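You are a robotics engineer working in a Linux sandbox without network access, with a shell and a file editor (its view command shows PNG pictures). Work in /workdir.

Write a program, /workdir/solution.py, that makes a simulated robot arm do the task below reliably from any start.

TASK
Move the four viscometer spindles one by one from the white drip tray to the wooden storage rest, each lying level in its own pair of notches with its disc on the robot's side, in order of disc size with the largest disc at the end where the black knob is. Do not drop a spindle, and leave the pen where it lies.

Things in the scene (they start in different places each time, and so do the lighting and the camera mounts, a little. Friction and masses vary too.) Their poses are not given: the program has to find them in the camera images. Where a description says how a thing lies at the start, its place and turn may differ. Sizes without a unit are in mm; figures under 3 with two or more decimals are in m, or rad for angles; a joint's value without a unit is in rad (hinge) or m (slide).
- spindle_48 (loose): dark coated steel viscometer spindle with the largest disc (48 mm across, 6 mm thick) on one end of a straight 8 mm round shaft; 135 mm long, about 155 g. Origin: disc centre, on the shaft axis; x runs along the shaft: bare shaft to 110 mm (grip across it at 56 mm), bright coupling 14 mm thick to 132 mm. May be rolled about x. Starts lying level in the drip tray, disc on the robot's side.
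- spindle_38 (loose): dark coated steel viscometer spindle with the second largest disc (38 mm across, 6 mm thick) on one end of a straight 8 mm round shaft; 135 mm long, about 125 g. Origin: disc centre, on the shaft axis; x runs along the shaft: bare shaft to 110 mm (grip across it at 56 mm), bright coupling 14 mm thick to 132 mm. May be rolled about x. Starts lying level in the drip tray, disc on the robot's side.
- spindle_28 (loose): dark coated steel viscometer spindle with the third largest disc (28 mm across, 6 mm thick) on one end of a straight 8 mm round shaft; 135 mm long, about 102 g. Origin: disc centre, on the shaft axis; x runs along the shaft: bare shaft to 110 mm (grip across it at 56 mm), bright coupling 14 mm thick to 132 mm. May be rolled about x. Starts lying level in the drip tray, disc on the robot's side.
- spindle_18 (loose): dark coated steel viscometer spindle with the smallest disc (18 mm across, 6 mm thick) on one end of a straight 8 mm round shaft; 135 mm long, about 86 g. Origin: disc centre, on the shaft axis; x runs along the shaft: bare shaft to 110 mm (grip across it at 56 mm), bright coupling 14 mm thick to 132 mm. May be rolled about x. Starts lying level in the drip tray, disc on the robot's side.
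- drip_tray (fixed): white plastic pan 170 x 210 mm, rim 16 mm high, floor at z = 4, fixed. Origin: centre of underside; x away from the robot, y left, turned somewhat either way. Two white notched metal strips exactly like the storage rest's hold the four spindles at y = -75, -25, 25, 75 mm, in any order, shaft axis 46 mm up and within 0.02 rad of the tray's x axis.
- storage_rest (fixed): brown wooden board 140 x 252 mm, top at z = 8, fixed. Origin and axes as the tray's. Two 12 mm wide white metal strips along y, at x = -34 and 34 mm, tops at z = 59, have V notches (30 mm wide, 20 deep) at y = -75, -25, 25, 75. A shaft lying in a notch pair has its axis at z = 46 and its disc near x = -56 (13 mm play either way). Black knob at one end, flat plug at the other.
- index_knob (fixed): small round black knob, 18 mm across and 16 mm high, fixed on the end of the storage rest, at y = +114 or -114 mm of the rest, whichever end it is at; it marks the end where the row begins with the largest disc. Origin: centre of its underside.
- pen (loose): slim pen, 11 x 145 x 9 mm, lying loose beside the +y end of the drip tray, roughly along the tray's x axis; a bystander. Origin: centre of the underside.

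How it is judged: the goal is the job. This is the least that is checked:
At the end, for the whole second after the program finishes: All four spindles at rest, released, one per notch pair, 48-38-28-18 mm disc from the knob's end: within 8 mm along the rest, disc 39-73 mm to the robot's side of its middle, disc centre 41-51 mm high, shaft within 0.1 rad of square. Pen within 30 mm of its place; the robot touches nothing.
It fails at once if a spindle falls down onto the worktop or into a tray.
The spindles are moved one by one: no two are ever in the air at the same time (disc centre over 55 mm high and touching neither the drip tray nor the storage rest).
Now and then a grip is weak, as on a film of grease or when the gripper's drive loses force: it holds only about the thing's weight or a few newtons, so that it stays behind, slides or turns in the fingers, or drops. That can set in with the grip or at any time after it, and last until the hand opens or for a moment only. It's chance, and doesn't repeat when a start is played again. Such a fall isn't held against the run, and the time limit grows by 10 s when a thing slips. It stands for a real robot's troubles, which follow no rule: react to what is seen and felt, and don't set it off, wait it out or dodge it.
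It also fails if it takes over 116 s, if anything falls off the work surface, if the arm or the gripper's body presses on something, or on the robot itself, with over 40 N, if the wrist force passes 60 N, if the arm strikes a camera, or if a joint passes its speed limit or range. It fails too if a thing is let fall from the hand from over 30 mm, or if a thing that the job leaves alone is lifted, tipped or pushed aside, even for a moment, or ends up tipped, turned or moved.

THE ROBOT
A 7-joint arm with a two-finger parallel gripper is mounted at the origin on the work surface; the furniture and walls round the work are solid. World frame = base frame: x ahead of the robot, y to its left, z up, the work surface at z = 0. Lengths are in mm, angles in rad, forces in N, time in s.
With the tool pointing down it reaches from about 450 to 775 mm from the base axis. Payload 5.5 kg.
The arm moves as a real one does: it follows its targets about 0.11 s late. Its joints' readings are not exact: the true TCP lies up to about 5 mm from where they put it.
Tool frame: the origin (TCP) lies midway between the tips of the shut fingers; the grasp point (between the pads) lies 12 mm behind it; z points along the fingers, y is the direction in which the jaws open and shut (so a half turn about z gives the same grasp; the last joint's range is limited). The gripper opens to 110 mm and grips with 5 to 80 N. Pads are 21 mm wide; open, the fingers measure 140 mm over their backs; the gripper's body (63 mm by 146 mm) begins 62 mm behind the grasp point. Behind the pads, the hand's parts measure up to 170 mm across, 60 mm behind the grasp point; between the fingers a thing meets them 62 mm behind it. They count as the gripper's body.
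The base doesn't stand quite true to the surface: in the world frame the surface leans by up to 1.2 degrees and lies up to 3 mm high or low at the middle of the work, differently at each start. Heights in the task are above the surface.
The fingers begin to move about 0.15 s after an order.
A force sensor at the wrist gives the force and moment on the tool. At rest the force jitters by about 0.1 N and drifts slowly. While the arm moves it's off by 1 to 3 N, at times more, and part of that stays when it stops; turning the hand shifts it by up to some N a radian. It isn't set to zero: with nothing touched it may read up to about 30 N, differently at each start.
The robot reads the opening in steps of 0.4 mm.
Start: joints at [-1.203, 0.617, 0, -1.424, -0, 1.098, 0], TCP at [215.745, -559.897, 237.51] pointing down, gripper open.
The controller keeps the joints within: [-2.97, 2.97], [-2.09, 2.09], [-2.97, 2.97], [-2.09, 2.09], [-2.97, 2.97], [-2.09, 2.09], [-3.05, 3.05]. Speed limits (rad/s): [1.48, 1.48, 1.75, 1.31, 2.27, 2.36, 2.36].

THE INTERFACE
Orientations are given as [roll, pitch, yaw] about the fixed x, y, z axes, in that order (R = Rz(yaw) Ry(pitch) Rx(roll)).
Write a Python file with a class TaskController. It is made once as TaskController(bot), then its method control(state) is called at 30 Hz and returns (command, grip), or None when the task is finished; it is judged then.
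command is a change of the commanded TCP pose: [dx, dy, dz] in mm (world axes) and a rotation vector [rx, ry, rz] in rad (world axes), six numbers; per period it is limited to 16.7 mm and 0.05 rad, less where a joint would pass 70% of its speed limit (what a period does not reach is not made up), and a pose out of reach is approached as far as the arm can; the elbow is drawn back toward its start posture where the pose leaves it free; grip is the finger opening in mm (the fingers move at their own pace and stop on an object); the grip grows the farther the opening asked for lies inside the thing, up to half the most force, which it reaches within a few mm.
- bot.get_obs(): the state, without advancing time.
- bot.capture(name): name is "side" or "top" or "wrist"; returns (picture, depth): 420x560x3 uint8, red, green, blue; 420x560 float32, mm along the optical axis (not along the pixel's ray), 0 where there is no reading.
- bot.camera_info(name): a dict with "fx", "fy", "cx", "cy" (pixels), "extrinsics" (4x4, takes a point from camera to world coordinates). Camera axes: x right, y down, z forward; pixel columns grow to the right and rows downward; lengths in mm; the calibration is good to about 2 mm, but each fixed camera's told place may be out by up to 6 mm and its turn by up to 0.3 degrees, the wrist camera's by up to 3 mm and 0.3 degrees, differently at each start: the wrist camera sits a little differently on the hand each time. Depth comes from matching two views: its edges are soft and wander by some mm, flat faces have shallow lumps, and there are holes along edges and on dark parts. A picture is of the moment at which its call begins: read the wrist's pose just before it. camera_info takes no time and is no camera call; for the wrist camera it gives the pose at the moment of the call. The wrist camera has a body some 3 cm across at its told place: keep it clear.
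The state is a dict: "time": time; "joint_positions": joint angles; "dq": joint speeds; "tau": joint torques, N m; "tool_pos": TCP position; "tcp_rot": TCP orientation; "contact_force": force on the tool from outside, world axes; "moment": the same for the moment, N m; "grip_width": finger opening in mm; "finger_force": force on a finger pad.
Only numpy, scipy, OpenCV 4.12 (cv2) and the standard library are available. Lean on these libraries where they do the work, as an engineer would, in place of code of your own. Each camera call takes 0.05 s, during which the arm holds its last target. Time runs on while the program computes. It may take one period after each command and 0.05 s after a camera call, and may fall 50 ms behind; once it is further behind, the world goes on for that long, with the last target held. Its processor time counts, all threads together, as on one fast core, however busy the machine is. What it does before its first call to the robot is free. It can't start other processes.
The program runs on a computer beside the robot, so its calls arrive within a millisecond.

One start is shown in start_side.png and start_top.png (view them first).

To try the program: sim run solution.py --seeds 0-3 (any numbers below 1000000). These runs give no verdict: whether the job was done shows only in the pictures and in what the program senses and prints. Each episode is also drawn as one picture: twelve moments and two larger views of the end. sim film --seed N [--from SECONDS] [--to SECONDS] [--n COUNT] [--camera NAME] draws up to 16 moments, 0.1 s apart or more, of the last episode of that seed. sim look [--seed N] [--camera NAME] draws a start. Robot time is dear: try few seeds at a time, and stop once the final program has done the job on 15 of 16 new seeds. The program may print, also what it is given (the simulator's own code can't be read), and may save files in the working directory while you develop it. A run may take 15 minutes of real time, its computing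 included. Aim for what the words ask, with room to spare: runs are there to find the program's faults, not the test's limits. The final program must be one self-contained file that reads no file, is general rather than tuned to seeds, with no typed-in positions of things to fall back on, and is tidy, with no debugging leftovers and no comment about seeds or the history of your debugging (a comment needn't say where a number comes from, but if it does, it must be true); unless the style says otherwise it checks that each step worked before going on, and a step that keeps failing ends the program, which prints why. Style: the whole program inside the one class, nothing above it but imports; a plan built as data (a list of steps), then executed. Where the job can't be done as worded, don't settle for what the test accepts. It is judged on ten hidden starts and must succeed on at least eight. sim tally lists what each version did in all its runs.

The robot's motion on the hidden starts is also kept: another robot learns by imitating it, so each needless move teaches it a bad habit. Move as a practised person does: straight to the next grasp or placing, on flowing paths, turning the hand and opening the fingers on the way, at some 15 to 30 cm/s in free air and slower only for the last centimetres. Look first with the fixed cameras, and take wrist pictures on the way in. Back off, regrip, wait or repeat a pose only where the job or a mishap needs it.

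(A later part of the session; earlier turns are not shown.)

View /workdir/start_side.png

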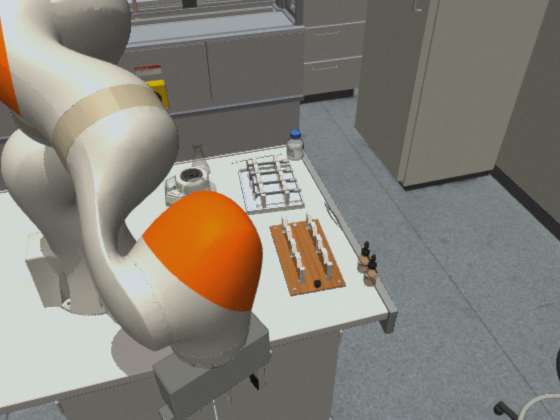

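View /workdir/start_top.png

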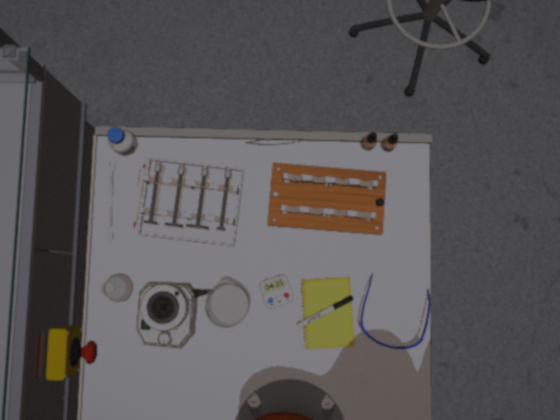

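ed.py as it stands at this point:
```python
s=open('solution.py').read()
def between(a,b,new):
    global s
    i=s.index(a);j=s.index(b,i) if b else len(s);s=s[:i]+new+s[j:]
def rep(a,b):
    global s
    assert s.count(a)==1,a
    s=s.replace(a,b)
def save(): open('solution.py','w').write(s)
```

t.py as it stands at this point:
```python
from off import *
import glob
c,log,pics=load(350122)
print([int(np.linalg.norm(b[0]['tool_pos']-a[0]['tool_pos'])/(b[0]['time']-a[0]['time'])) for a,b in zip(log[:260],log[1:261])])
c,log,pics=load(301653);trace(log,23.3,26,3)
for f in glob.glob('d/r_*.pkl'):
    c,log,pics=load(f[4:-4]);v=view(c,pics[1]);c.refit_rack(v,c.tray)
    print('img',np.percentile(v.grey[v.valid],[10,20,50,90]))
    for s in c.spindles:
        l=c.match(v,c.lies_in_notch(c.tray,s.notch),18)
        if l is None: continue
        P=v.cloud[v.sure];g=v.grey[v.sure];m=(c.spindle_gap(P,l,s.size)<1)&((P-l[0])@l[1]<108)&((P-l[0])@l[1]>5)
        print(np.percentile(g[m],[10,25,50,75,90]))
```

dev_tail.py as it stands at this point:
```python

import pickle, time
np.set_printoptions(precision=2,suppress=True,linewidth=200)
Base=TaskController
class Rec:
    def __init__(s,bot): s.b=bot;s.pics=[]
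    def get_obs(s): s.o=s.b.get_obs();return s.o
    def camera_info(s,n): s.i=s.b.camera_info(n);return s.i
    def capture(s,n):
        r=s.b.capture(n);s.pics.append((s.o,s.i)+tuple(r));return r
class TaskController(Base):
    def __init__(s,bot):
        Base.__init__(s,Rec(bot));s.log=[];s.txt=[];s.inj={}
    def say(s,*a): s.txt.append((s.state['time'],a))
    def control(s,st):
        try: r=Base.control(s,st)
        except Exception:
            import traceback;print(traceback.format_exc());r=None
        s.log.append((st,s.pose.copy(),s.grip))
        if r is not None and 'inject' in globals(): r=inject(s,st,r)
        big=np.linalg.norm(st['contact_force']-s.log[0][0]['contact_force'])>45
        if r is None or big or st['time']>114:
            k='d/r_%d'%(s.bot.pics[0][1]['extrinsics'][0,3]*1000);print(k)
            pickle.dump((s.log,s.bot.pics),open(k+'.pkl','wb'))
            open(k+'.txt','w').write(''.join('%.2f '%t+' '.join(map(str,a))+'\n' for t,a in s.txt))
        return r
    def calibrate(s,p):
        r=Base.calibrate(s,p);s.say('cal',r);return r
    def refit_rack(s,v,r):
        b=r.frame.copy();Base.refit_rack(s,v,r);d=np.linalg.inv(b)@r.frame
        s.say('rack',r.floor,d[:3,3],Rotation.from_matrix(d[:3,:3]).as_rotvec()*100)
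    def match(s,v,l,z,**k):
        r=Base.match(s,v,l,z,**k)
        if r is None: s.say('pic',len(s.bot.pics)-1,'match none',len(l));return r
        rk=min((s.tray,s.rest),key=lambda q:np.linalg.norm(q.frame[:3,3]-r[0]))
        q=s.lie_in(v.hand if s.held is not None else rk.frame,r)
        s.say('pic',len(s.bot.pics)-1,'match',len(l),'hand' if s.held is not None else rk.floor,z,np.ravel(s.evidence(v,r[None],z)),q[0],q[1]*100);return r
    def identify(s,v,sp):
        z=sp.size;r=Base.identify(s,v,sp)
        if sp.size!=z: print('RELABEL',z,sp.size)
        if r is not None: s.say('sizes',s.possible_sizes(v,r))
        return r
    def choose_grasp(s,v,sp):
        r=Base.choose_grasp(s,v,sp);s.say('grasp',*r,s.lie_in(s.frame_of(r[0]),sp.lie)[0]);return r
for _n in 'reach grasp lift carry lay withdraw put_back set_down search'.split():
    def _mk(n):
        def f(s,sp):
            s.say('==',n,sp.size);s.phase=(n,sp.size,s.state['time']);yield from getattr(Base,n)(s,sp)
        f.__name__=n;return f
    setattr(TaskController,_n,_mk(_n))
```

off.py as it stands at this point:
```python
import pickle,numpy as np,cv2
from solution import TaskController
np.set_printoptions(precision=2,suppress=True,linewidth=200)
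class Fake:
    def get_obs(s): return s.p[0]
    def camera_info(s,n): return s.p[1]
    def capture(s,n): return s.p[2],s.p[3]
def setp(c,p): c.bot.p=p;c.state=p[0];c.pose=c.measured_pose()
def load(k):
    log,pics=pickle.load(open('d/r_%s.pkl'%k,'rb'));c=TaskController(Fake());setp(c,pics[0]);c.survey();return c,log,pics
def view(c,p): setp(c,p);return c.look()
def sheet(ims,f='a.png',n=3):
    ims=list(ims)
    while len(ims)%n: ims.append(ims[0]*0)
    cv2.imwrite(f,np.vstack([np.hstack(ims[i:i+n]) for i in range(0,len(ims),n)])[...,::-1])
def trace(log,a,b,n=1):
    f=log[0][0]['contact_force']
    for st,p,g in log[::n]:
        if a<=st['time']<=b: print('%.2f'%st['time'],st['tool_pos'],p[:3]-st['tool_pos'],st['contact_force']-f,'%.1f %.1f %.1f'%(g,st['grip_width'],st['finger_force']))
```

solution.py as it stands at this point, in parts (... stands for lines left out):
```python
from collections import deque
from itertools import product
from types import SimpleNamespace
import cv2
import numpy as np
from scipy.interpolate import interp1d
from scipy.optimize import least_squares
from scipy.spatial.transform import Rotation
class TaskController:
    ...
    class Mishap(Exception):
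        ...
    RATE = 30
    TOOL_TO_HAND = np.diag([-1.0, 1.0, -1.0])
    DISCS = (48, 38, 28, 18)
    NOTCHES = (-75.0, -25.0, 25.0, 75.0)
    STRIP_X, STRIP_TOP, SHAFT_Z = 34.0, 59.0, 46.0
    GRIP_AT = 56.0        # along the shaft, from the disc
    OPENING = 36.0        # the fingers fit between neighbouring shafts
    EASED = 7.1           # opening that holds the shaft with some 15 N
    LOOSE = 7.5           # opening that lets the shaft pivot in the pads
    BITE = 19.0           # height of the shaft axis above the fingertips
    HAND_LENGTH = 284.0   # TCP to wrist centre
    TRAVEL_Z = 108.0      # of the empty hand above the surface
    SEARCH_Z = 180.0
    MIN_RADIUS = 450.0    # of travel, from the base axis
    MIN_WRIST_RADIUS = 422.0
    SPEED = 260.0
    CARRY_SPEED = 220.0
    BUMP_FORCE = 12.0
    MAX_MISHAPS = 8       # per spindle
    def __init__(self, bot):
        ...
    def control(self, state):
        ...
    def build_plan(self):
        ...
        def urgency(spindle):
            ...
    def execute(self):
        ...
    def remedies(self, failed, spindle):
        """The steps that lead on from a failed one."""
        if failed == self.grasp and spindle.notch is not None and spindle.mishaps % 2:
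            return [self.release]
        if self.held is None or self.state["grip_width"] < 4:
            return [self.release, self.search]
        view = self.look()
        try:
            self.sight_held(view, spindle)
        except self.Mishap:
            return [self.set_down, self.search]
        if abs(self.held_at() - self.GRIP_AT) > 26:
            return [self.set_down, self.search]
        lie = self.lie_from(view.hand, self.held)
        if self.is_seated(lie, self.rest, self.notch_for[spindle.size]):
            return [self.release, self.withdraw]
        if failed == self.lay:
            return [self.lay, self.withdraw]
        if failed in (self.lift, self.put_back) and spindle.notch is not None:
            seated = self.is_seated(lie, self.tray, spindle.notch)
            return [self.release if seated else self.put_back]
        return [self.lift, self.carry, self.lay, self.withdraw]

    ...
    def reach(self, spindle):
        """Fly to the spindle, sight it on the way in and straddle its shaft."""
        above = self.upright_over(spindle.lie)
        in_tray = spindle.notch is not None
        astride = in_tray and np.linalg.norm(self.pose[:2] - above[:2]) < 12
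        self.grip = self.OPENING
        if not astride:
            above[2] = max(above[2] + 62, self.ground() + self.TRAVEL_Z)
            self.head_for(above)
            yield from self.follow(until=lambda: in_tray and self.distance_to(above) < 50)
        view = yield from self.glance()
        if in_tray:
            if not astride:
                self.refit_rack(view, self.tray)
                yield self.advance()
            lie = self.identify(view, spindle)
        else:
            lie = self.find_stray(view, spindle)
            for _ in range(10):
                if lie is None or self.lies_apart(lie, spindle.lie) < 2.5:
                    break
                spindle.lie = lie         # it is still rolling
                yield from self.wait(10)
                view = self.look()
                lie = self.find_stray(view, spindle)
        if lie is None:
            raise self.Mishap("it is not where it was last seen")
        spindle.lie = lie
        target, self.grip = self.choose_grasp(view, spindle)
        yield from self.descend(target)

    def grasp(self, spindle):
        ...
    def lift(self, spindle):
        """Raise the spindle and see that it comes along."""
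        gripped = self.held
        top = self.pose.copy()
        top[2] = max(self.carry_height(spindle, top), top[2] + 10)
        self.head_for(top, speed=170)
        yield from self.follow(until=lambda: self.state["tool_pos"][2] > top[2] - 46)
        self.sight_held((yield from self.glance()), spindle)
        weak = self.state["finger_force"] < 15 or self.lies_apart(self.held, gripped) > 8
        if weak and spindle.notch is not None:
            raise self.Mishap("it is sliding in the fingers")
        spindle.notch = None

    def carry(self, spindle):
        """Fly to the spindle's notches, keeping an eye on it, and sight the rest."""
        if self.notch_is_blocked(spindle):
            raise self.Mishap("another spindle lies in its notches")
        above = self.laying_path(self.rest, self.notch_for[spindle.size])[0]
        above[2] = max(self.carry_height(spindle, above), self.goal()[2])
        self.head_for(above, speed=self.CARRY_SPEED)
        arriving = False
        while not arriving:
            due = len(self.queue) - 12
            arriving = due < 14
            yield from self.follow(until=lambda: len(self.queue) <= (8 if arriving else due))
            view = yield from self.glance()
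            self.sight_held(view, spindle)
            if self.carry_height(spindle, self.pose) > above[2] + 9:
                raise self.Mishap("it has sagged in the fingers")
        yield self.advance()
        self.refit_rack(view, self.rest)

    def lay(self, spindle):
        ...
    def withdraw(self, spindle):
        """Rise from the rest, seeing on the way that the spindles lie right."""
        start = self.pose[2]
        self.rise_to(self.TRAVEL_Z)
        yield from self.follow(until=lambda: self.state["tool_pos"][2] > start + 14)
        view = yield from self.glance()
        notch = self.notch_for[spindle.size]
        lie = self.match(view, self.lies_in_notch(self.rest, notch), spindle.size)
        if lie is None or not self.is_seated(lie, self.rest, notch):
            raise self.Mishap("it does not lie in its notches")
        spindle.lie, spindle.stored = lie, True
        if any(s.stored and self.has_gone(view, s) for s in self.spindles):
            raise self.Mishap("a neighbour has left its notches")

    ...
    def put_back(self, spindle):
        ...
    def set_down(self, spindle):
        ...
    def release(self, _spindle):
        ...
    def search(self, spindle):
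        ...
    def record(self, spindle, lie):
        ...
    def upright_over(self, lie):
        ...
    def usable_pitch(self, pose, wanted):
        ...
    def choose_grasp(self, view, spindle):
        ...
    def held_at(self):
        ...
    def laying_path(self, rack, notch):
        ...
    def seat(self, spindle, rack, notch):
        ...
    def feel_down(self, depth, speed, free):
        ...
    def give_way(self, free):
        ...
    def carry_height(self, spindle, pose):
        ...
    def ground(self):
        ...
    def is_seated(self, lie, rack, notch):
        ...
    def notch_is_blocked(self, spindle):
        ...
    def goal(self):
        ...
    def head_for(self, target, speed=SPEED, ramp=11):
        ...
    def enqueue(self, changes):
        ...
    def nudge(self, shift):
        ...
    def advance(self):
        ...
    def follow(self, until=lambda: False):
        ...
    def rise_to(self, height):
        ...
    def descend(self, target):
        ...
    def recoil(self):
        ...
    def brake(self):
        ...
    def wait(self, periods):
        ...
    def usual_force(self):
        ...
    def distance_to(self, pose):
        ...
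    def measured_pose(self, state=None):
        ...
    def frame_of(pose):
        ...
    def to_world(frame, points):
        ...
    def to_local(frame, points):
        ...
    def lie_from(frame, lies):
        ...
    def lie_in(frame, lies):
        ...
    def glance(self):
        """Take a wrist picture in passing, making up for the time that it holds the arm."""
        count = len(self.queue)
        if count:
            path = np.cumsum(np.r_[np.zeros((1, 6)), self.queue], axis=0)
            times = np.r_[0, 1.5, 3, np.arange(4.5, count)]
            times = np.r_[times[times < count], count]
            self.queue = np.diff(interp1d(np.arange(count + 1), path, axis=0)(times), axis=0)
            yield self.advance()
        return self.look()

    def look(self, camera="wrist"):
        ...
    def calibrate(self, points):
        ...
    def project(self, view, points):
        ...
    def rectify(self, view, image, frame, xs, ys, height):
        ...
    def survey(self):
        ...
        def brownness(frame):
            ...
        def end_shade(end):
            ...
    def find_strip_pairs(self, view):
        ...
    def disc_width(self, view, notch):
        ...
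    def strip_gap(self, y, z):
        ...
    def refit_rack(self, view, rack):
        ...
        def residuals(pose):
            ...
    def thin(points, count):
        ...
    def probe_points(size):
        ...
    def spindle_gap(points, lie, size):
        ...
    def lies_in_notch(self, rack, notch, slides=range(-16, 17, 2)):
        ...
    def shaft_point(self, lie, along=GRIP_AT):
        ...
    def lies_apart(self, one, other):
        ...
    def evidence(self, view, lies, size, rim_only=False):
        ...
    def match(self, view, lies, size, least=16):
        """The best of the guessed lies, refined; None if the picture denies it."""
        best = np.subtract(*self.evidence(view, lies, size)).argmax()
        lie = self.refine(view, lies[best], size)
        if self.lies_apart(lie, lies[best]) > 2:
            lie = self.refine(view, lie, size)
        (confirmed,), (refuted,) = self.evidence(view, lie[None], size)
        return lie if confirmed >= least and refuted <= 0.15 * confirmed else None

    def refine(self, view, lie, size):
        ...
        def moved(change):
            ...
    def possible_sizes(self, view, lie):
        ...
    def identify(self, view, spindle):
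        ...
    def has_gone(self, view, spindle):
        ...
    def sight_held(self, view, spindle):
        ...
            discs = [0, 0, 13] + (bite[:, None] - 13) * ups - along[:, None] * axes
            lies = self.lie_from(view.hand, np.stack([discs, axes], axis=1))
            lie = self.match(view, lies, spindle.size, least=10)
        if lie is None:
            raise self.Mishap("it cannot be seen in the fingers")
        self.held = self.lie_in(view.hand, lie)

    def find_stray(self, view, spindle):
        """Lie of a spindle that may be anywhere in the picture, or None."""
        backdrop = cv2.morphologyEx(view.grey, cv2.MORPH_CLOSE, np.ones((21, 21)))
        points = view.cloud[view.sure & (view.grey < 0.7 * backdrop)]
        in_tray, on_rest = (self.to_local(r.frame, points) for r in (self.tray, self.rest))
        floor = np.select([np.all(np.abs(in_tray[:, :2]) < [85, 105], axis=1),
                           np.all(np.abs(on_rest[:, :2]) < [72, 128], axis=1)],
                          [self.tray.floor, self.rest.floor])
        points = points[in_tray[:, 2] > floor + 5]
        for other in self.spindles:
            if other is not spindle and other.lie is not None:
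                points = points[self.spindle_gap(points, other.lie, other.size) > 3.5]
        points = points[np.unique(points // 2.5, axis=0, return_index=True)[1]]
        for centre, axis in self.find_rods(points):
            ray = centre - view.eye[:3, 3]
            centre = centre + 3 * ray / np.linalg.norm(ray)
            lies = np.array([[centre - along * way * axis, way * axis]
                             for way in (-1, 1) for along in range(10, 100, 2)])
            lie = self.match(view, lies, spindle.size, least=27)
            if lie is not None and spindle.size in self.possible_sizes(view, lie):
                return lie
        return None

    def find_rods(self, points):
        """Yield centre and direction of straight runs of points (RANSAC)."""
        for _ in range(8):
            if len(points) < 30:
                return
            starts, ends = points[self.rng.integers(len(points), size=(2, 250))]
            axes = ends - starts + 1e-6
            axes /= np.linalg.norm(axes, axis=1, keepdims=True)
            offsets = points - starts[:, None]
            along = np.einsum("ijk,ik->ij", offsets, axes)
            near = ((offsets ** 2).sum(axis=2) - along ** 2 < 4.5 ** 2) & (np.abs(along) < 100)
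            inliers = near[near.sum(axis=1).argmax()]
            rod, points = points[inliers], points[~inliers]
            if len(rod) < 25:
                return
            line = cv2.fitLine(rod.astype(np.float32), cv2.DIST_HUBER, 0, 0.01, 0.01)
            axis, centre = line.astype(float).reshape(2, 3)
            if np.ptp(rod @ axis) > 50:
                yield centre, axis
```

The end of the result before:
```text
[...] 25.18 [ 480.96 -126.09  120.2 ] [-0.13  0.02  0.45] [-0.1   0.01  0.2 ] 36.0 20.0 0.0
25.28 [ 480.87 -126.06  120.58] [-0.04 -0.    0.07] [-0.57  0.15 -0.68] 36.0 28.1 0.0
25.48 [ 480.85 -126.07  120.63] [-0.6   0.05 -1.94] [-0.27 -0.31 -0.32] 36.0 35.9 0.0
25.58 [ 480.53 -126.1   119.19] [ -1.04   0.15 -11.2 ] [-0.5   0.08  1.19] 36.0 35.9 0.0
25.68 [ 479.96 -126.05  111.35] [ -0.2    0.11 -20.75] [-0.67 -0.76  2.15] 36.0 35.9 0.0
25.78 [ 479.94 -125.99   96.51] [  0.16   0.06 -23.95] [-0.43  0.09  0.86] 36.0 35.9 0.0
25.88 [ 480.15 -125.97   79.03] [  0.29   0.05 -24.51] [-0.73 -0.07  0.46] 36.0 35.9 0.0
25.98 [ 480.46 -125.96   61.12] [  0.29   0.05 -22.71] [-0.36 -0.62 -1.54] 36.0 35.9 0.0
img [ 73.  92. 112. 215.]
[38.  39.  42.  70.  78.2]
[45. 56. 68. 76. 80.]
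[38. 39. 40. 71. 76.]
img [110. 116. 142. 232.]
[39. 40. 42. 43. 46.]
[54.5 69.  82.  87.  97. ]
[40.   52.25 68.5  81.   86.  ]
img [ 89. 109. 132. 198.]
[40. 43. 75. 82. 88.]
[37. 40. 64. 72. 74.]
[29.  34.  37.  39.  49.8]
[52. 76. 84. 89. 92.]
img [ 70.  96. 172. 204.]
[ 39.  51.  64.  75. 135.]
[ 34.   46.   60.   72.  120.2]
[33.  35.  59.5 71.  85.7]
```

```bash
cd /workdir; cat > e2.py <<'E'
from ed import *
between("    def find_stray","    def find_rods",'''    def find_stray(self, view, spindle):
        """Lie of a spindle that may be anywhere in the picture, or None."""
        found = []
        for centre, axis in self.find_rods(self.unexplained_points(view, spindle)):
            ray = centre - view.eye[:3, 3]
            centre = centre + 3 * ray / np.linalg.norm(ray)
            lies = np.array([[centre - along * way * axis, way * axis]
                             for way in (-1, 1) for along in range(10, 100, 2)])
            lie = self.match(view, lies, spindle.size, least=27)
            if lie is None or spindle.size not in self.possible_sizes(view, lie):
                continue
            own = self.spindle_gap(view.points, lie, spindle.size) < 1
            if np.percentile(view.grey[view.sure][own], 20) < 72:
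                found.append(lie)
        if not found:
            return None
        return found[np.subtract(*self.evidence(view, np.array(found), spindle.size)).argmax()]

    def unexplained_points(self, view, spindle):
        """Dark grey points that are not of the surface, the racks or other spindles."""
        steel = (view.grey < 105) & (np.ptp(view.picture, axis=2) < 0.25 * view.grey + 4)
        points = view.cloud[view.sure & steel]
        for rack, half_size in ((self.tray, [85, 105]), (self.rest, [70, 126])):
            local = self.to_local(rack.frame, points)
            x, y, z = local.T
            outside = np.max(np.abs(local[:, :2]) - half_size, axis=1)
            known = z < np.where(outside < 3, rack.floor, 0) + 4.5
            known |= ((np.abs(np.abs(x) - self.STRIP_X) < 8.5) & (np.abs(y) < 103)
                      & (self.strip_gap(y, z) < 2))
            if rack is self.tray:
                known |= (np.abs(outside + 1.5) < 5) & (z < 18)
            points = points[~known]
        for other in self.spindles:
            if other is not spindle and other.lie is not None:
                points = points[self.spindle_gap(points, other.lie, other.size) > 3.5]
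        return points[np.unique(points // 2.5, axis=0, return_index=True)[1]]

''')
rep('''        if self.held is None or self.state["grip_width"] < 4:
            return [self.release, self.search]
''','''        if self.held is None or self.state["grip_width"] < 4:
            left_behind = failed == self.lift and spindle.notch is not None
            return [self.release] if left_behind else [self.release, self.search]
''')
rep('''        yield from self.follow(until=lambda: self.state["tool_pos"][2] > top[2] - 46)
        self.sight_held((yield from self.glance()), spindle)
        weak = self.state["finger_force"] < 15 or self.lies_apart(self.held, gripped) > 8
        if weak and spindle.notch is not None:
''','''        yield from self.follow(until=lambda: self.state["tool_pos"][2] > top[2] - 48
                               or from_tray and self.state["finger_force"] < 15)
        if from_tray and self.state["finger_force"] < 15:
            raise self.Mishap("the grip has gone weak")
        self.sight_held((yield from self.glance()), spindle)
        if from_tray and self.lies_apart(self.held, gripped) > 8:
''')
rep("        gripped = self.held\n","        gripped, from_tray = self.held, spindle.notch is not None\n")
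rep('''(times), axis=0)
            yield self.advance()''','''(times), axis=0)
            yield from self.wait(2)''')
rep("self.distance_to(above) < 50","self.distance_to(above) < 58")
rep("(8 if arriving else due)","(10 if arriving else due)")
rep("due < 14","due < 17")
rep("> start + 14","> start + 9")
save()
E
python3 e2.py; cat > t.py <<'E'
from off import *
import glob,time
for f in glob.glob('d/r_*.pkl'):
    c,log,pics=load(f[4:-4]);v=view(c,pics[1]);c.refit_rack(v,c.tray)
    p=min(pics[2:],key=lambda p:np.linalg.norm(p[0]['tool_pos']-c.rest.frame[:3,3]-[0,0,90]));c.refit_rack(view(c,p),c.rest)
    for s in c.spindles:s.lie=None
    n=ok=0;t=time.time()
    for i,p in enumerate(pics[1:]):
        v=view(c,p)
        for s in c.spindles:
            l=c.find_stray(v,s);n+=1
            if l is None: continue
            if any(c.is_seated(l,r,k) for r in (c.tray,c.rest) for k in c.NOTCHES) or np.linalg.norm(c.shaft_point(l)-p[0]['tool_pos'])<25: ok+=1
            else: print('FALSE',f,i+1,s.size,c.lie_in(c.tray.frame,l).ravel(),c.lie_in(c.rest.frame,l).ravel(),c.evidence(v,l[None],s.size))
    print(n,ok,(time.time()-t)/n)
    # lateral travel against height on lifting
    for (a,_,g),(b,_,g2) in zip(log,log[1:]):
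        if g2==0 and g>0: p0=b['tool_pos'];fl=1
        if g2==0 and fl and np.linalg.norm((b['tool_pos']-p0)[:2])>5: print('up',b['tool_pos'][2]-p0[2]);fl=0
E
python3 t.py
```

```text
FALSE d/r_328266.pkl 3 18 [63.9  25.42 45.89 -1.   -0.01 -0.  ] [ 80.72 306.8   45.7   -0.98   0.22  -0.  ] (array([41]), array([3]))
FALSE d/r_328266.pkl 6 48 [ 34.97 -74.14  45.83  -1.    -0.01  -0.  ] [ 30.01 216.36  45.62  -0.98   0.22  -0.  ] (array([39]), array([2]))
FALSE d/r_328266.pkl 15 48 [  82.15 -259.76   45.7    -0.98   -0.22    0.  ] [33.98 24.88 45.58 -1.    0.01  0.  ] (array([40]), array([1]))
FALSE d/r_328266.pkl 23 48 [  93.78 -307.75   45.8    -0.97   -0.23    0.  ] [ 34.45 -24.5   45.7   -1.    -0.01  -0.  ] (array([35]), array([4]))
100 42 0.05529139280319214
up 58.3756611390171
up 53.02313008850936
up 54.21099293086304
up 51.14082887426811
FALSE d/r_301653.pkl 4 48 [34.79 24.79 46.23 -1.    0.   -0.  ] [  64.87 -288.72   45.92   -0.99   -0.13    0.  ] (array([37]), array([3]))
FALSE d/r_301653.pkl 15 48 [34.77 25.26 46.21 -1.   -0.   -0.  ] [  64.79 -288.25   45.9    -0.99   -0.14    0.  ] (array([40]), array([6]))
FALSE d/r_301653.pkl 18 48 [35.86 25.02 46.12 -1.   -0.   -0.  ] [  65.9  -288.35   45.8    -0.99   -0.14    0.  ] (array([36]), array([2]))
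120 35 0.03951111833254496
up 59.67554603383948
up 54.53202749867209
up 54.20758658865722
up 54.01627557054155
FALSE d/r_350122.pkl 3 48 [ 35.22 -74.63  46.11  -1.    -0.01  -0.  ] [  44.54 -420.35   45.59   -0.98   -0.18    0.  ] (array([35]), array([3]))
FALSE d/r_350122.pkl 7 48 [34.68 75.33 46.46 -1.   -0.   -0.01] [  18.59 -272.65   45.59   -0.99   -0.17   -0.  ] (array([40]), array([2]))
FALSE d/r_350122.pkl 11 48 [ 83.04 267.3   47.12  -0.99   0.16  -0.01] [ 33.71 -75.26  45.65  -1.    -0.01  -0.  ] (array([39]), array([1]))
FALSE d/r_350122.pkl 13 48 [34.98 76.04 46.62 -1.   -0.02 -0.02] [  18.77 -271.9    45.75   -0.98   -0.19   -0.01] (array([35]), array([1]))
FALSE d/r_350122.pkl 17 48 [ 92.21 317.02  47.46  -0.99   0.14  -0.01] [ 34.31 -24.7   45.85  -1.    -0.03  -0.01] (array([42]), array([0]))
FALSE d/r_350122.pkl 19 48 [ 34.84 -74.43  46.11  -1.    -0.02  -0.  ] [  44.13 -420.21   45.59   -0.98   -0.18   -0.  ] (array([36]), array([2]))
FALSE d/r_350122.pkl 24 48 [ 91.97 316.65  47.09  -0.98   0.18   0.  ] [ 34.14 -25.11  45.48  -1.     0.01   0.  ] (array([33]), array([2]))
FALSE d/r_350122.pkl 25 48 [100.6  366.28  47.53  -0.99   0.17  -0.  ] [34.23 25.27 45.78 -1.   -0.    0.  ] (array([41]), array([1]))
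104 28 0.05324953565230736
up 57.98146297533861
up 53.242943458267405
up 53.268755064040164
up 53.28476052958902
FALSE d/r_308952.pkl 4 28 [ 35.63 -74.63  44.91  -1.    -0.01   0.01] [-25.87 226.85  46.4   -1.    -0.02   0.  ] (array([29]), array([4]))
FALSE d/r_308952.pkl 4 18 [ 37.97 -74.93  44.99  -1.     0.     0.  ] [-23.53 226.59  46.48  -1.    -0.01   0.  ] (array([33]), array([3]))
FALSE d/r_308952.pkl 8 48 [34.69 75.36 46.22 -1.    0.01  0.  ] [-28.81 376.81  47.8   -1.    -0.     0.  ] (array([32]), array([3]))
FALSE d/r_308952.pkl 18 18 [ 59.47 -74.22  44.01  -1.    -0.     0.07] [ -2.04 227.58  45.54  -1.    -0.01   0.07] (array([28]), array([0]))
FALSE d/r_308952.pkl 20 48 [  91.63 -326.58   44.54   -1.      0.01    0.  ] [ 33.45 -24.34  45.98  -1.    -0.     0.  ] (array([35]), array([0]))
FALSE d/r_308952.pkl 21 18 [ 118.63 -326.93   44.23   -1.      0.01    0.  ] [ 60.46 -24.33  45.72  -1.    -0.    -0.  ] (array([30]), array([3]))
FALSE d/r_308952.pkl 22 48 [ 33.72 -74.41  45.65  -1.    -0.     0.  ] [-27.79 227.05  47.13  -1.    -0.01  -0.  ] (array([37]), array([4]))
FALSE d/r_308952.pkl 25 48 [  91.76 -276.17   44.7    -1.      0.      0.  ] [32.91 26.07 46.16 -1.   -0.01  0.  ] (array([36]), array([1]))
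104 30 0.04891716516934908
up 58.822718635311816
up 53.17018849880387
up 51.27995797084715
up 54.08419467728537
```

```bash
cd /workdir; cat > e3.py <<'E'
from ed import *
rep('''            own = self.spindle_gap(view.points, lie, spindle.size) < 1
            if np.percentile(view.grey[view.sure][own], 20) < 72:
''','''            own = self.spindle_gap(view.points, lie, spindle.size) < 1.5
            along, shades = (view.points[own] - lie[0]) @ lie[1], view.grey[view.sure][own]
            out = np.linalg.norm(np.cross(view.points[own] - lie[0], lie[1]), axis=1)
            disc = shades[(along < 5) & (out > 6)]
            if len(disc) >= 8 and np.percentile(disc, 35) < 85 and np.percentile(shades, 20) < 75:
''')
rep("refuted <= 0.15 * confirmed","refuted <= 0.12 * confirmed")
save()
E
python3 e3.py; python3 t.py | grep -v ^up
cat > inj.py <<'E'

def inject(s,st,r):
    I=s.inj
    if not I:
        g=np.random.default_rng(int(s.bot.pics[0][1]['extrinsics'][0,3]*1000)+SALT)
        for z in g.choice([48,38,28,18],NUM,replace=False): I[int(z)]=[g.uniform(0,1.5),None]
    n,z,t=s.phase
    if z in I:
        if I[z][1] is None and n=='carry' and st['time']-t>I[z][0]: I[z][1]=st['time'];print('INJECT',z,'%.1f'%st['time'])
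        if I[z][1] and st['time']-I[z][1]<.25: return r[0],10.
    return r
E
(cat solution.py dev_tail.py inj.py; echo "SALT=0;NUM=3") > dev.py; sim run dev.py --seeds 4-6
```

```text
100 25 0.060891461372375486
120 22 0.04287119309107463
104 17 0.05686020163389353
104 16 0.050009337755349964
seed 4: stopped at 46.48 s: the program stopped with an error, or used up its computing time (46.48 s, 0.07 s of it while the program computed)
  peaks (forces smoothed over 0.04 s; joint_speed as a share of its limit): {'wrist_N': 35.47, 'joint_speed': 0.55}
  printed:
    Traceback (most recent call last):
      File "/workdir/dev.py", line 949, in control
        pickle.dump((s.log,s.bot.pics),open(k+'.pkl','wb'))
        ~~~~~~~~~~~^^^^^^^^^^^^^^^^^^^^^^^^^^^^^^^^^^^^^^^^
    OSError: [Errno 27] File too large
    INJECT 48 6.3
    6.8 s, carry, 48 mm spindle: it cannot be seen in the fingers.
    INJECT 28 24.9
    25.5 s, carry, 28 mm spindle: it slipped out of the fingers.
    INJECT 18 36.1
    36.5 s, carry, 18 mm spindle: it cannot be seen in the fingers.
    39.2 s, reach, 18 mm spindle: it is not where it was last seen.
    42.2 s, lift, 18 mm spindle: the hand met something.
    42.7 s, lift, 18 mm spindle: the hand met something.
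    43.2 s, lift, 18 mm spindle: the hand met something.
    All four spindles lie in the storage rest.
    d/r_345729
seed 5: stopped at 57.13 s: the program stopped with an error, or used up its computing time (57.13 s, 0.72 s of it while the program computed)
  peaks (forces smoothed over 0.04 s; joint_speed as a share of its limit): {'wrist_N': 13.77, 'joint_speed': 0.52}
  printed:
    Traceback (most recent call last):
      File "/workdir/dev.py", line 949, in control
        pickle.dump((s.log,s.bot.pics),open(k+'.pkl','wb'))
        ~~~~~~~~~~~^^^^^^^^^^^^^^^^^^^^^^^^^^^^^^^^^^^^^^^^
    OSError: [Errno 27] File too large
    3.6 s, lift, 48 mm spindle: the grip has gone weak.
    INJECT 48 6.6
    7.0 s, carry, 48 mm spindle: it cannot be seen in the fingers.
    INJECT 38 25.2
    25.6 s, carry, 38 mm spindle: it cannot be seen in the fingers.
    29.4 s, reach, 38 mm spindle: it is not where it was last seen.
    34.9 s, search, 38 mm spindle: a spindle is nowhere to be seen.
    37.4 s, reach, 38 mm spindle: it is not where it was last seen.
    41.7 s, reach, 38 mm spindle: it is not where it was last seen.
    45.3 s, reach, 38 mm spindle: it is not where it was last seen.
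    48.9 s, reach, 38 mm spindle: it is not where it was last seen.
    53.2 s, reach, 38 mm spindle: it is not where it was last seen.
    56.8 s, reach, 38 mm spindle: it is not where it was last seen.
    Stopping: the 38 mm spindle keeps failing: it is not where it was last seen.
    d/r_304696
seed 6: stopped at 63.23 s: the program stopped with an error, or used up its computing time (63.23 s, 0.11 s of it while the program computed)
  peaks (forces smoothed over 0.04 s; joint_speed as a share of its limit): {'wrist_N': 17.85, 'joint_speed': 0.54}
  printed:
    Traceback (most recent call last):
      File "/workdir/dev.py", line 949, in control
        pickle.dump((s.log,s.bot.pics),open(k+'.pkl','wb'))
        ~~~~~~~~~~~^^^^^^^^^^^^^^^^^^^^^^^^^^^^^^^^^^^^^^^^
    OSError: [Errno 27] File too large
    INJECT 48 5.6
    6.1 s, carry, 48 mm spindle: it cannot be seen in the fingers.
    INJECT 38 18.1
    18.5 s, carry, 38 mm spindle: it cannot be seen in the fingers.
    INJECT 18 35.4
    35.9 s, carry, 18 mm spindle: it has sagged in the fingers.
    38.7 s, reach, 18 mm spindle: it is not where it was last seen.
    40.1 s, reach, 18 mm spindle: it is not where it was last seen.
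    43.7 s, reach, 18 mm spindle: it is not where it was last seen.
    47.9 s, reach, 18 mm spindle: it is not where it was last seen.
    51.4 s, reach, 18 mm spindle: it is not where it was last seen.
    55.0 s, reach, 18 mm spindle: it is not where it was last seen.
    All four spindles lie in the storage rest.
    d/r_331785
seed 4 drawn, picture: /workdir/pics/film_18_4.png
seed 5 drawn, picture: /workdir/pics/film_18_5.png
seed 6 drawn, picture: /workdir/pics/film_18_6.png
3 run
```

```bash
cd /workdir; ls -la d/r_*pkl; python3 - <<'E'
t=open('dev_tail.py').read()
t=t.replace("pickle.dump((s.log,s.bot.pics),open(k+'.pkl','wb'))","""pickle.dump((s.log,len(s.bot.pics),s.snap),open(k+'.pkl','wb'))
            for i in range(0,len(s.bot.pics),20): pickle.dump(s.bot.pics[i:i+20],open(k+'.p%d'%i,'wb'))""").replace("s.inj={}","s.inj={};s.snap=[]")
t=t.replace("    def calibrate","""    def look(s,*a):
        import copy
        s.snap.append(copy.deepcopy((s.tray,s.rest,s.spindles,s.held,s.camera_shift)));return Base.look(s,*a)
    def calibrate""")
open('dev_tail.py','w').write(t)
t=open('off.py').read()
t=t.replace("log,pics=pickle.load(open('d/r_%s.pkl'%k,'rb'));c=TaskController(Fake());","log,pics,snap=rd(k);c=TaskController(Fake());c.snap=snap;c.pics=pics;")
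t+='''
def rd(k):
    f='d/r_%s'%k
    try: r=pickle.load(open(f+'.pkl','rb'))
    except Exception:
        u=pickle._Unpickler(open(f+'.pkl','rb'))
        try:u.load()
        except Exception: pass
        m=list(u.memo.values());return m[0],[x for x in m if type(x) is tuple and len(x)==4 and type(x[0]) is dict],None
    if len(r)==2: return (*r,None)
    return r[0],sum((pickle.load(open(f+'.p%d'%i,'rb')) for i in range(0,r[1],20)),[]),r[2]
def at(c,i):
    import copy
    c.tray,c.rest,c.spindles,c.held,c.camera_shift=copy.deepcopy(c.snap[i]);return view(c,c.pics[i])
def lab(pics,i): return cv2.putText(pics[i][2].copy(),'%d %.1f'%(i,pics[i][0]['time']),(5,415),0,.7,(255,255,0),2)
'''
open('off.py','w').write(t)
E
cat > t.py <<'E'
from off import *
ims=[]
for k,w in ((345729,[(7,9.5),(26,28),(37,44)]),(304696,[(7.5,12),(26,38)]),(331785,[(37,41)])):
    c,log,pics=load(k);print(pics[-1][0]['time'])
    I=[i for i,p in enumerate(pics) if any(a<p[0]['time']<b for a,b in w)];print(I)
    ims+=[cv2.resize(lab(pics,i),None,fx=.7,fy=.7) for i in I]
    if k==345729: trace(log,40.5,44,2)
sheet(ims,n=5)
E
python3 t.py
```

View /workdir/a.png

```text
-rw-r--r-- 1 agent agent 51598771 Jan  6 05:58 d/r_301653.pkl
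-rw-r--r-- 1 agent agent 67108864 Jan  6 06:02 d/r_304696.pkl
-rw-r--r-- 1 agent agent 44982734 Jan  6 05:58 d/r_308952.pkl
-rw-r--r-- 1 agent agent 43310921 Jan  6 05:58 d/r_328266.pkl
-rw-r--r-- 1 agent agent 67108864 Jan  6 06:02 d/r_331785.pkl
-rw-r--r-- 1 agent agent 67108864 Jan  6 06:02 d/r_345729.pkl
-rw-r--r-- 1 agent agent 44961858 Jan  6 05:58 d/r_350122.pkl
42.9917
[6, 7, 23, 24, 33, 34, 35, 36, 37, 38, 39]
40.52 [464.04 -26.24 120.73] [ 0.36  0.   -8.09] [ 1.3  -0.51  0.36] 36.0 35.9 0.0
40.59 [464.2  -26.21 116.64] [ 0.27 -0.03 -5.34] [ 1.33  0.25 -0.31] 36.0 35.9 0.0
40.66 [464.28 -26.21 113.48] [ 0.29 -0.05 -2.38] [ 1.19  0.22 -0.99] 36.0 35.9 0.0
40.77 [464.38 -26.23 111.47] [ 1.1  -0.15 -2.21] [ 0.84  0.07 -0.24] 36.0 35.9 0.0
40.84 [464.71 -26.22 110.74] [ 1.92 -0.32 -7.45] [ 0.01 -0.19  1.09] 36.0 35.9 0.0
40.91 [465.63 -26.38 108.09] [  1.17  -0.17 -14.93] [ 1.54 -0.24  1.59] 36.0 35.9 0.0
40.98 [466.67 -26.53 102.04] [ -0.19   0.04 -20.72] [ 1.91 -0.1   2.08] 36.0 35.9 0.0
41.04 [466.9  -26.55  92.65] [ -0.75   0.12 -23.29] [1.2  0.01 0.75] 36.0 35.9 0.0
41.11 [466.65 -26.52  81.51] [ -0.84   0.16 -24.11] [ 0.91  0.32 -0.08] 36.0 35.9 0.0
41.17 [466.32 -26.44  69.81] [ -0.83   0.14 -24.37] [0.86 0.11 0.22] 36.0 35.9 0.0
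41.24 [465.98 -26.38  57.91] [ -0.8    0.15 -23.79] [ 1.84 -0.77  0.71] 36.0 35.9 0.0
41.31 [465.62 -26.31  46.13] [ -0.68   0.12 -20.53] [ 1.24  0.05 -0.31] 36.0 35.9 0.0
41.38 [465.23 -26.24  35.44] [ -0.43   0.08 -14.88] [ 1.27 -0.25 -1.23] 36.0 35.9 0.0
41.44 [464.88 -26.2   27.21] [-0.16  0.05 -9.69] [ 0.94 -0.47 -1.91] 36.0 35.9 0.0
41.51 [464.73 -26.16  21.82] [-0.08  0.03 -6.7 ] [ 1.48 -0.13 -0.72] 36.0 35.9 0.0
41.58 [464.62 -26.15  18.14] [-0.01  0.02 -4.36] [ 1.09 -0.44 -0.06] 36.0 35.9 0.0
41.64 [464.56 -26.13  15.66] [ 0.05  0.   -2.13] [ 0.8  -0.03 -0.34] 36.0 35.9 0.0
41.71 [464.56 -26.15  14.29] [ 0.05  0.02 -0.77] [ 0.74 -0.24 -0.75] 12.0 35.9 0.0
41.77 [464.53 -26.14  13.75] [ 0.08  0.02 -0.23] [ 1.06 -0.43  0.2 ] 9.0 35.9 0.0
41.84 [464.56 -26.12  13.58] [ 0.05  0.   -0.06] [ 1.41 -0.37 -0.03] 6.0 34.4 0.0
41.91 [464.58 -26.11  13.55] [ 0.02 -0.01 -0.02] [ 1.11 -0.6   0.27] 3.0 18.9 0.0
41.98 [464.48 -26.56  13.5 ] [0.06 0.1  0.02] [ -2.58 -25.1    0.71] 0.0 11.1 12.8
42.04 [464.3  -27.55  13.49] [0.14 0.56 0.03] [ -2.07 -18.59   0.99] 0.0 8.1 39.8
42.11 [464.27 -27.62  13.49] [0.17 0.63 0.38] [ -1.48 -14.57   0.68] 0.0 8.1 39.8
42.17 [464.22 -27.69  13.56] [0. 0. 0.] [ -0.43 -12.34  -3.69] 0.0 8.1 39.7
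42.24 [464.33 -27.75  14.14] [-0.11  0.06 -0.57] [-7.27 -7.91 32.28] 0.0 7.4 42.1
42.31 [464.32 -27.85  14.13] [-0.1   0.16 -0.57] [-5.71 -3.73 32.06] 0.0 7.4 42.2
42.38 [464.33 -27.88  14.08] [-0.12  0.19 -0.52] [-6.21 -2.98 34.14] 0.0 7.4 43.1
42.44 [464.33 -27.88  14.07] [-0.11  0.19 -0.5 ] [-6.22 -2.74 34.57] 0.0 7.4 43.4
42.56 [464.32 -27.87  14.07] [-0.1   0.18 -0.16] [-6.19 -2.58 34.87] 0.0 7.4 43.4
42.62 [464.3  -27.87  14.14] [-0.08  0.19  1.93] [-5.81 -2.68 31.92] 0.0 7.4 42.2
42.69 [464.24 -27.88  14.77] [0. 0. 0.] [-0.64 -3.75 10.56] 0.0 7.4 37.6
42.76 [464.29 -27.82  15.95] [-0.04 -0.06 -1.18] [ 1.74 -0.1   0.89] 0.0 7.0 40.0
42.83 [464.3  -27.82  15.36] [-0.06 -0.06 -0.59] [1.85 0.09 2.72] 0.0 7.0 42.2
42.89 [464.36 -27.83  15.06] [-0.12 -0.05 -0.3 ] [ 0.52  1.19 11.47] 0.0 7.0 46.6
42.96 [464.38 -27.8   15.01] [-0.14 -0.08 -0.25] [-0.52  1.1  13.76] 0.0 7.0 47.7
43.08 [464.4  -27.81  15.  ] [-0.16 -0.07  0.11] [-0.69  1.56 14.39] 0.0 7.0 48.0
43.14 [464.36 -27.8   15.08] [-0.12 -0.08  2.16] [-0.42  1.16 11.56] 0.0 7.0 46.7
43.21 [464.29 -27.82  15.72] [0. 0. 0.] [ 1.32 -0.03 -1.42] 0.0 7.0 40.3
43.27 [464.31 -27.86  17.  ] [-0.01  0.03 -1.28] [ 1.12 -0.49  0.67] 0.0 7.0 40.0
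43.34 [464.3  -27.84  16.35] [-0.01  0.02 -0.63] [ 0.83 -0.2  -1.55] 0.0 7.0 40.0
43.41 [464.25 -27.82  15.9 ] [ 0.04 -0.   -0.18] [ 0.83 -0.24 -1.19] 0.0 7.0 40.0
43.48 [464.25 -27.82  15.76] [ 0.04 -0.   -0.04] [ 0.87  0.09 -1.03] 0.0 7.0 40.1
43.59 [464.26 -27.83  15.71] [0.04 0.01 0.34] [ 1.13 -0.17 -0.44] 0.0 7.0 40.2
43.66 [464.23 -27.81  15.79] [ 0.06 -0.01  2.36] [ 0.83  0.12 -0.89] 0.0 7.0 40.1
43.73 [464.19 -27.8   16.51] [ 0.1  -0.03  6.93] [ 1.04 -0.01 -2.3 ] 0.0 7.0 40.0
43.79 [464.14 -27.81  19.07] [ 0.15 -0.01 12.84] [ 1.64 -0.13 -3.2 ] 0.0 7.0 40.0
43.86 [464.1 -27.8  24.4] [ 0.2  -0.02 17.75] [ 1.17 -0.66 -3.57] 0.0 7.0 40.0
43.92 [464.13 -27.81  32.39] [ 0.16 -0.02 20.32] [ 1.05  0.09 -1.85] 0.0 7.0 40.0
43.99 [464.24 -27.81  42.04] [ 0.05 -0.01 23.86] [ 1.17 -0.74 -1.45] 0.0 7.0 40.0
39.9333
[6, 7, 8, 9, 24, 25, 26, 27, 28, 29, 30, 31, 32, 33, 34, 35, 36]
41.1583
[34, 35, 36, 37, 38]
```

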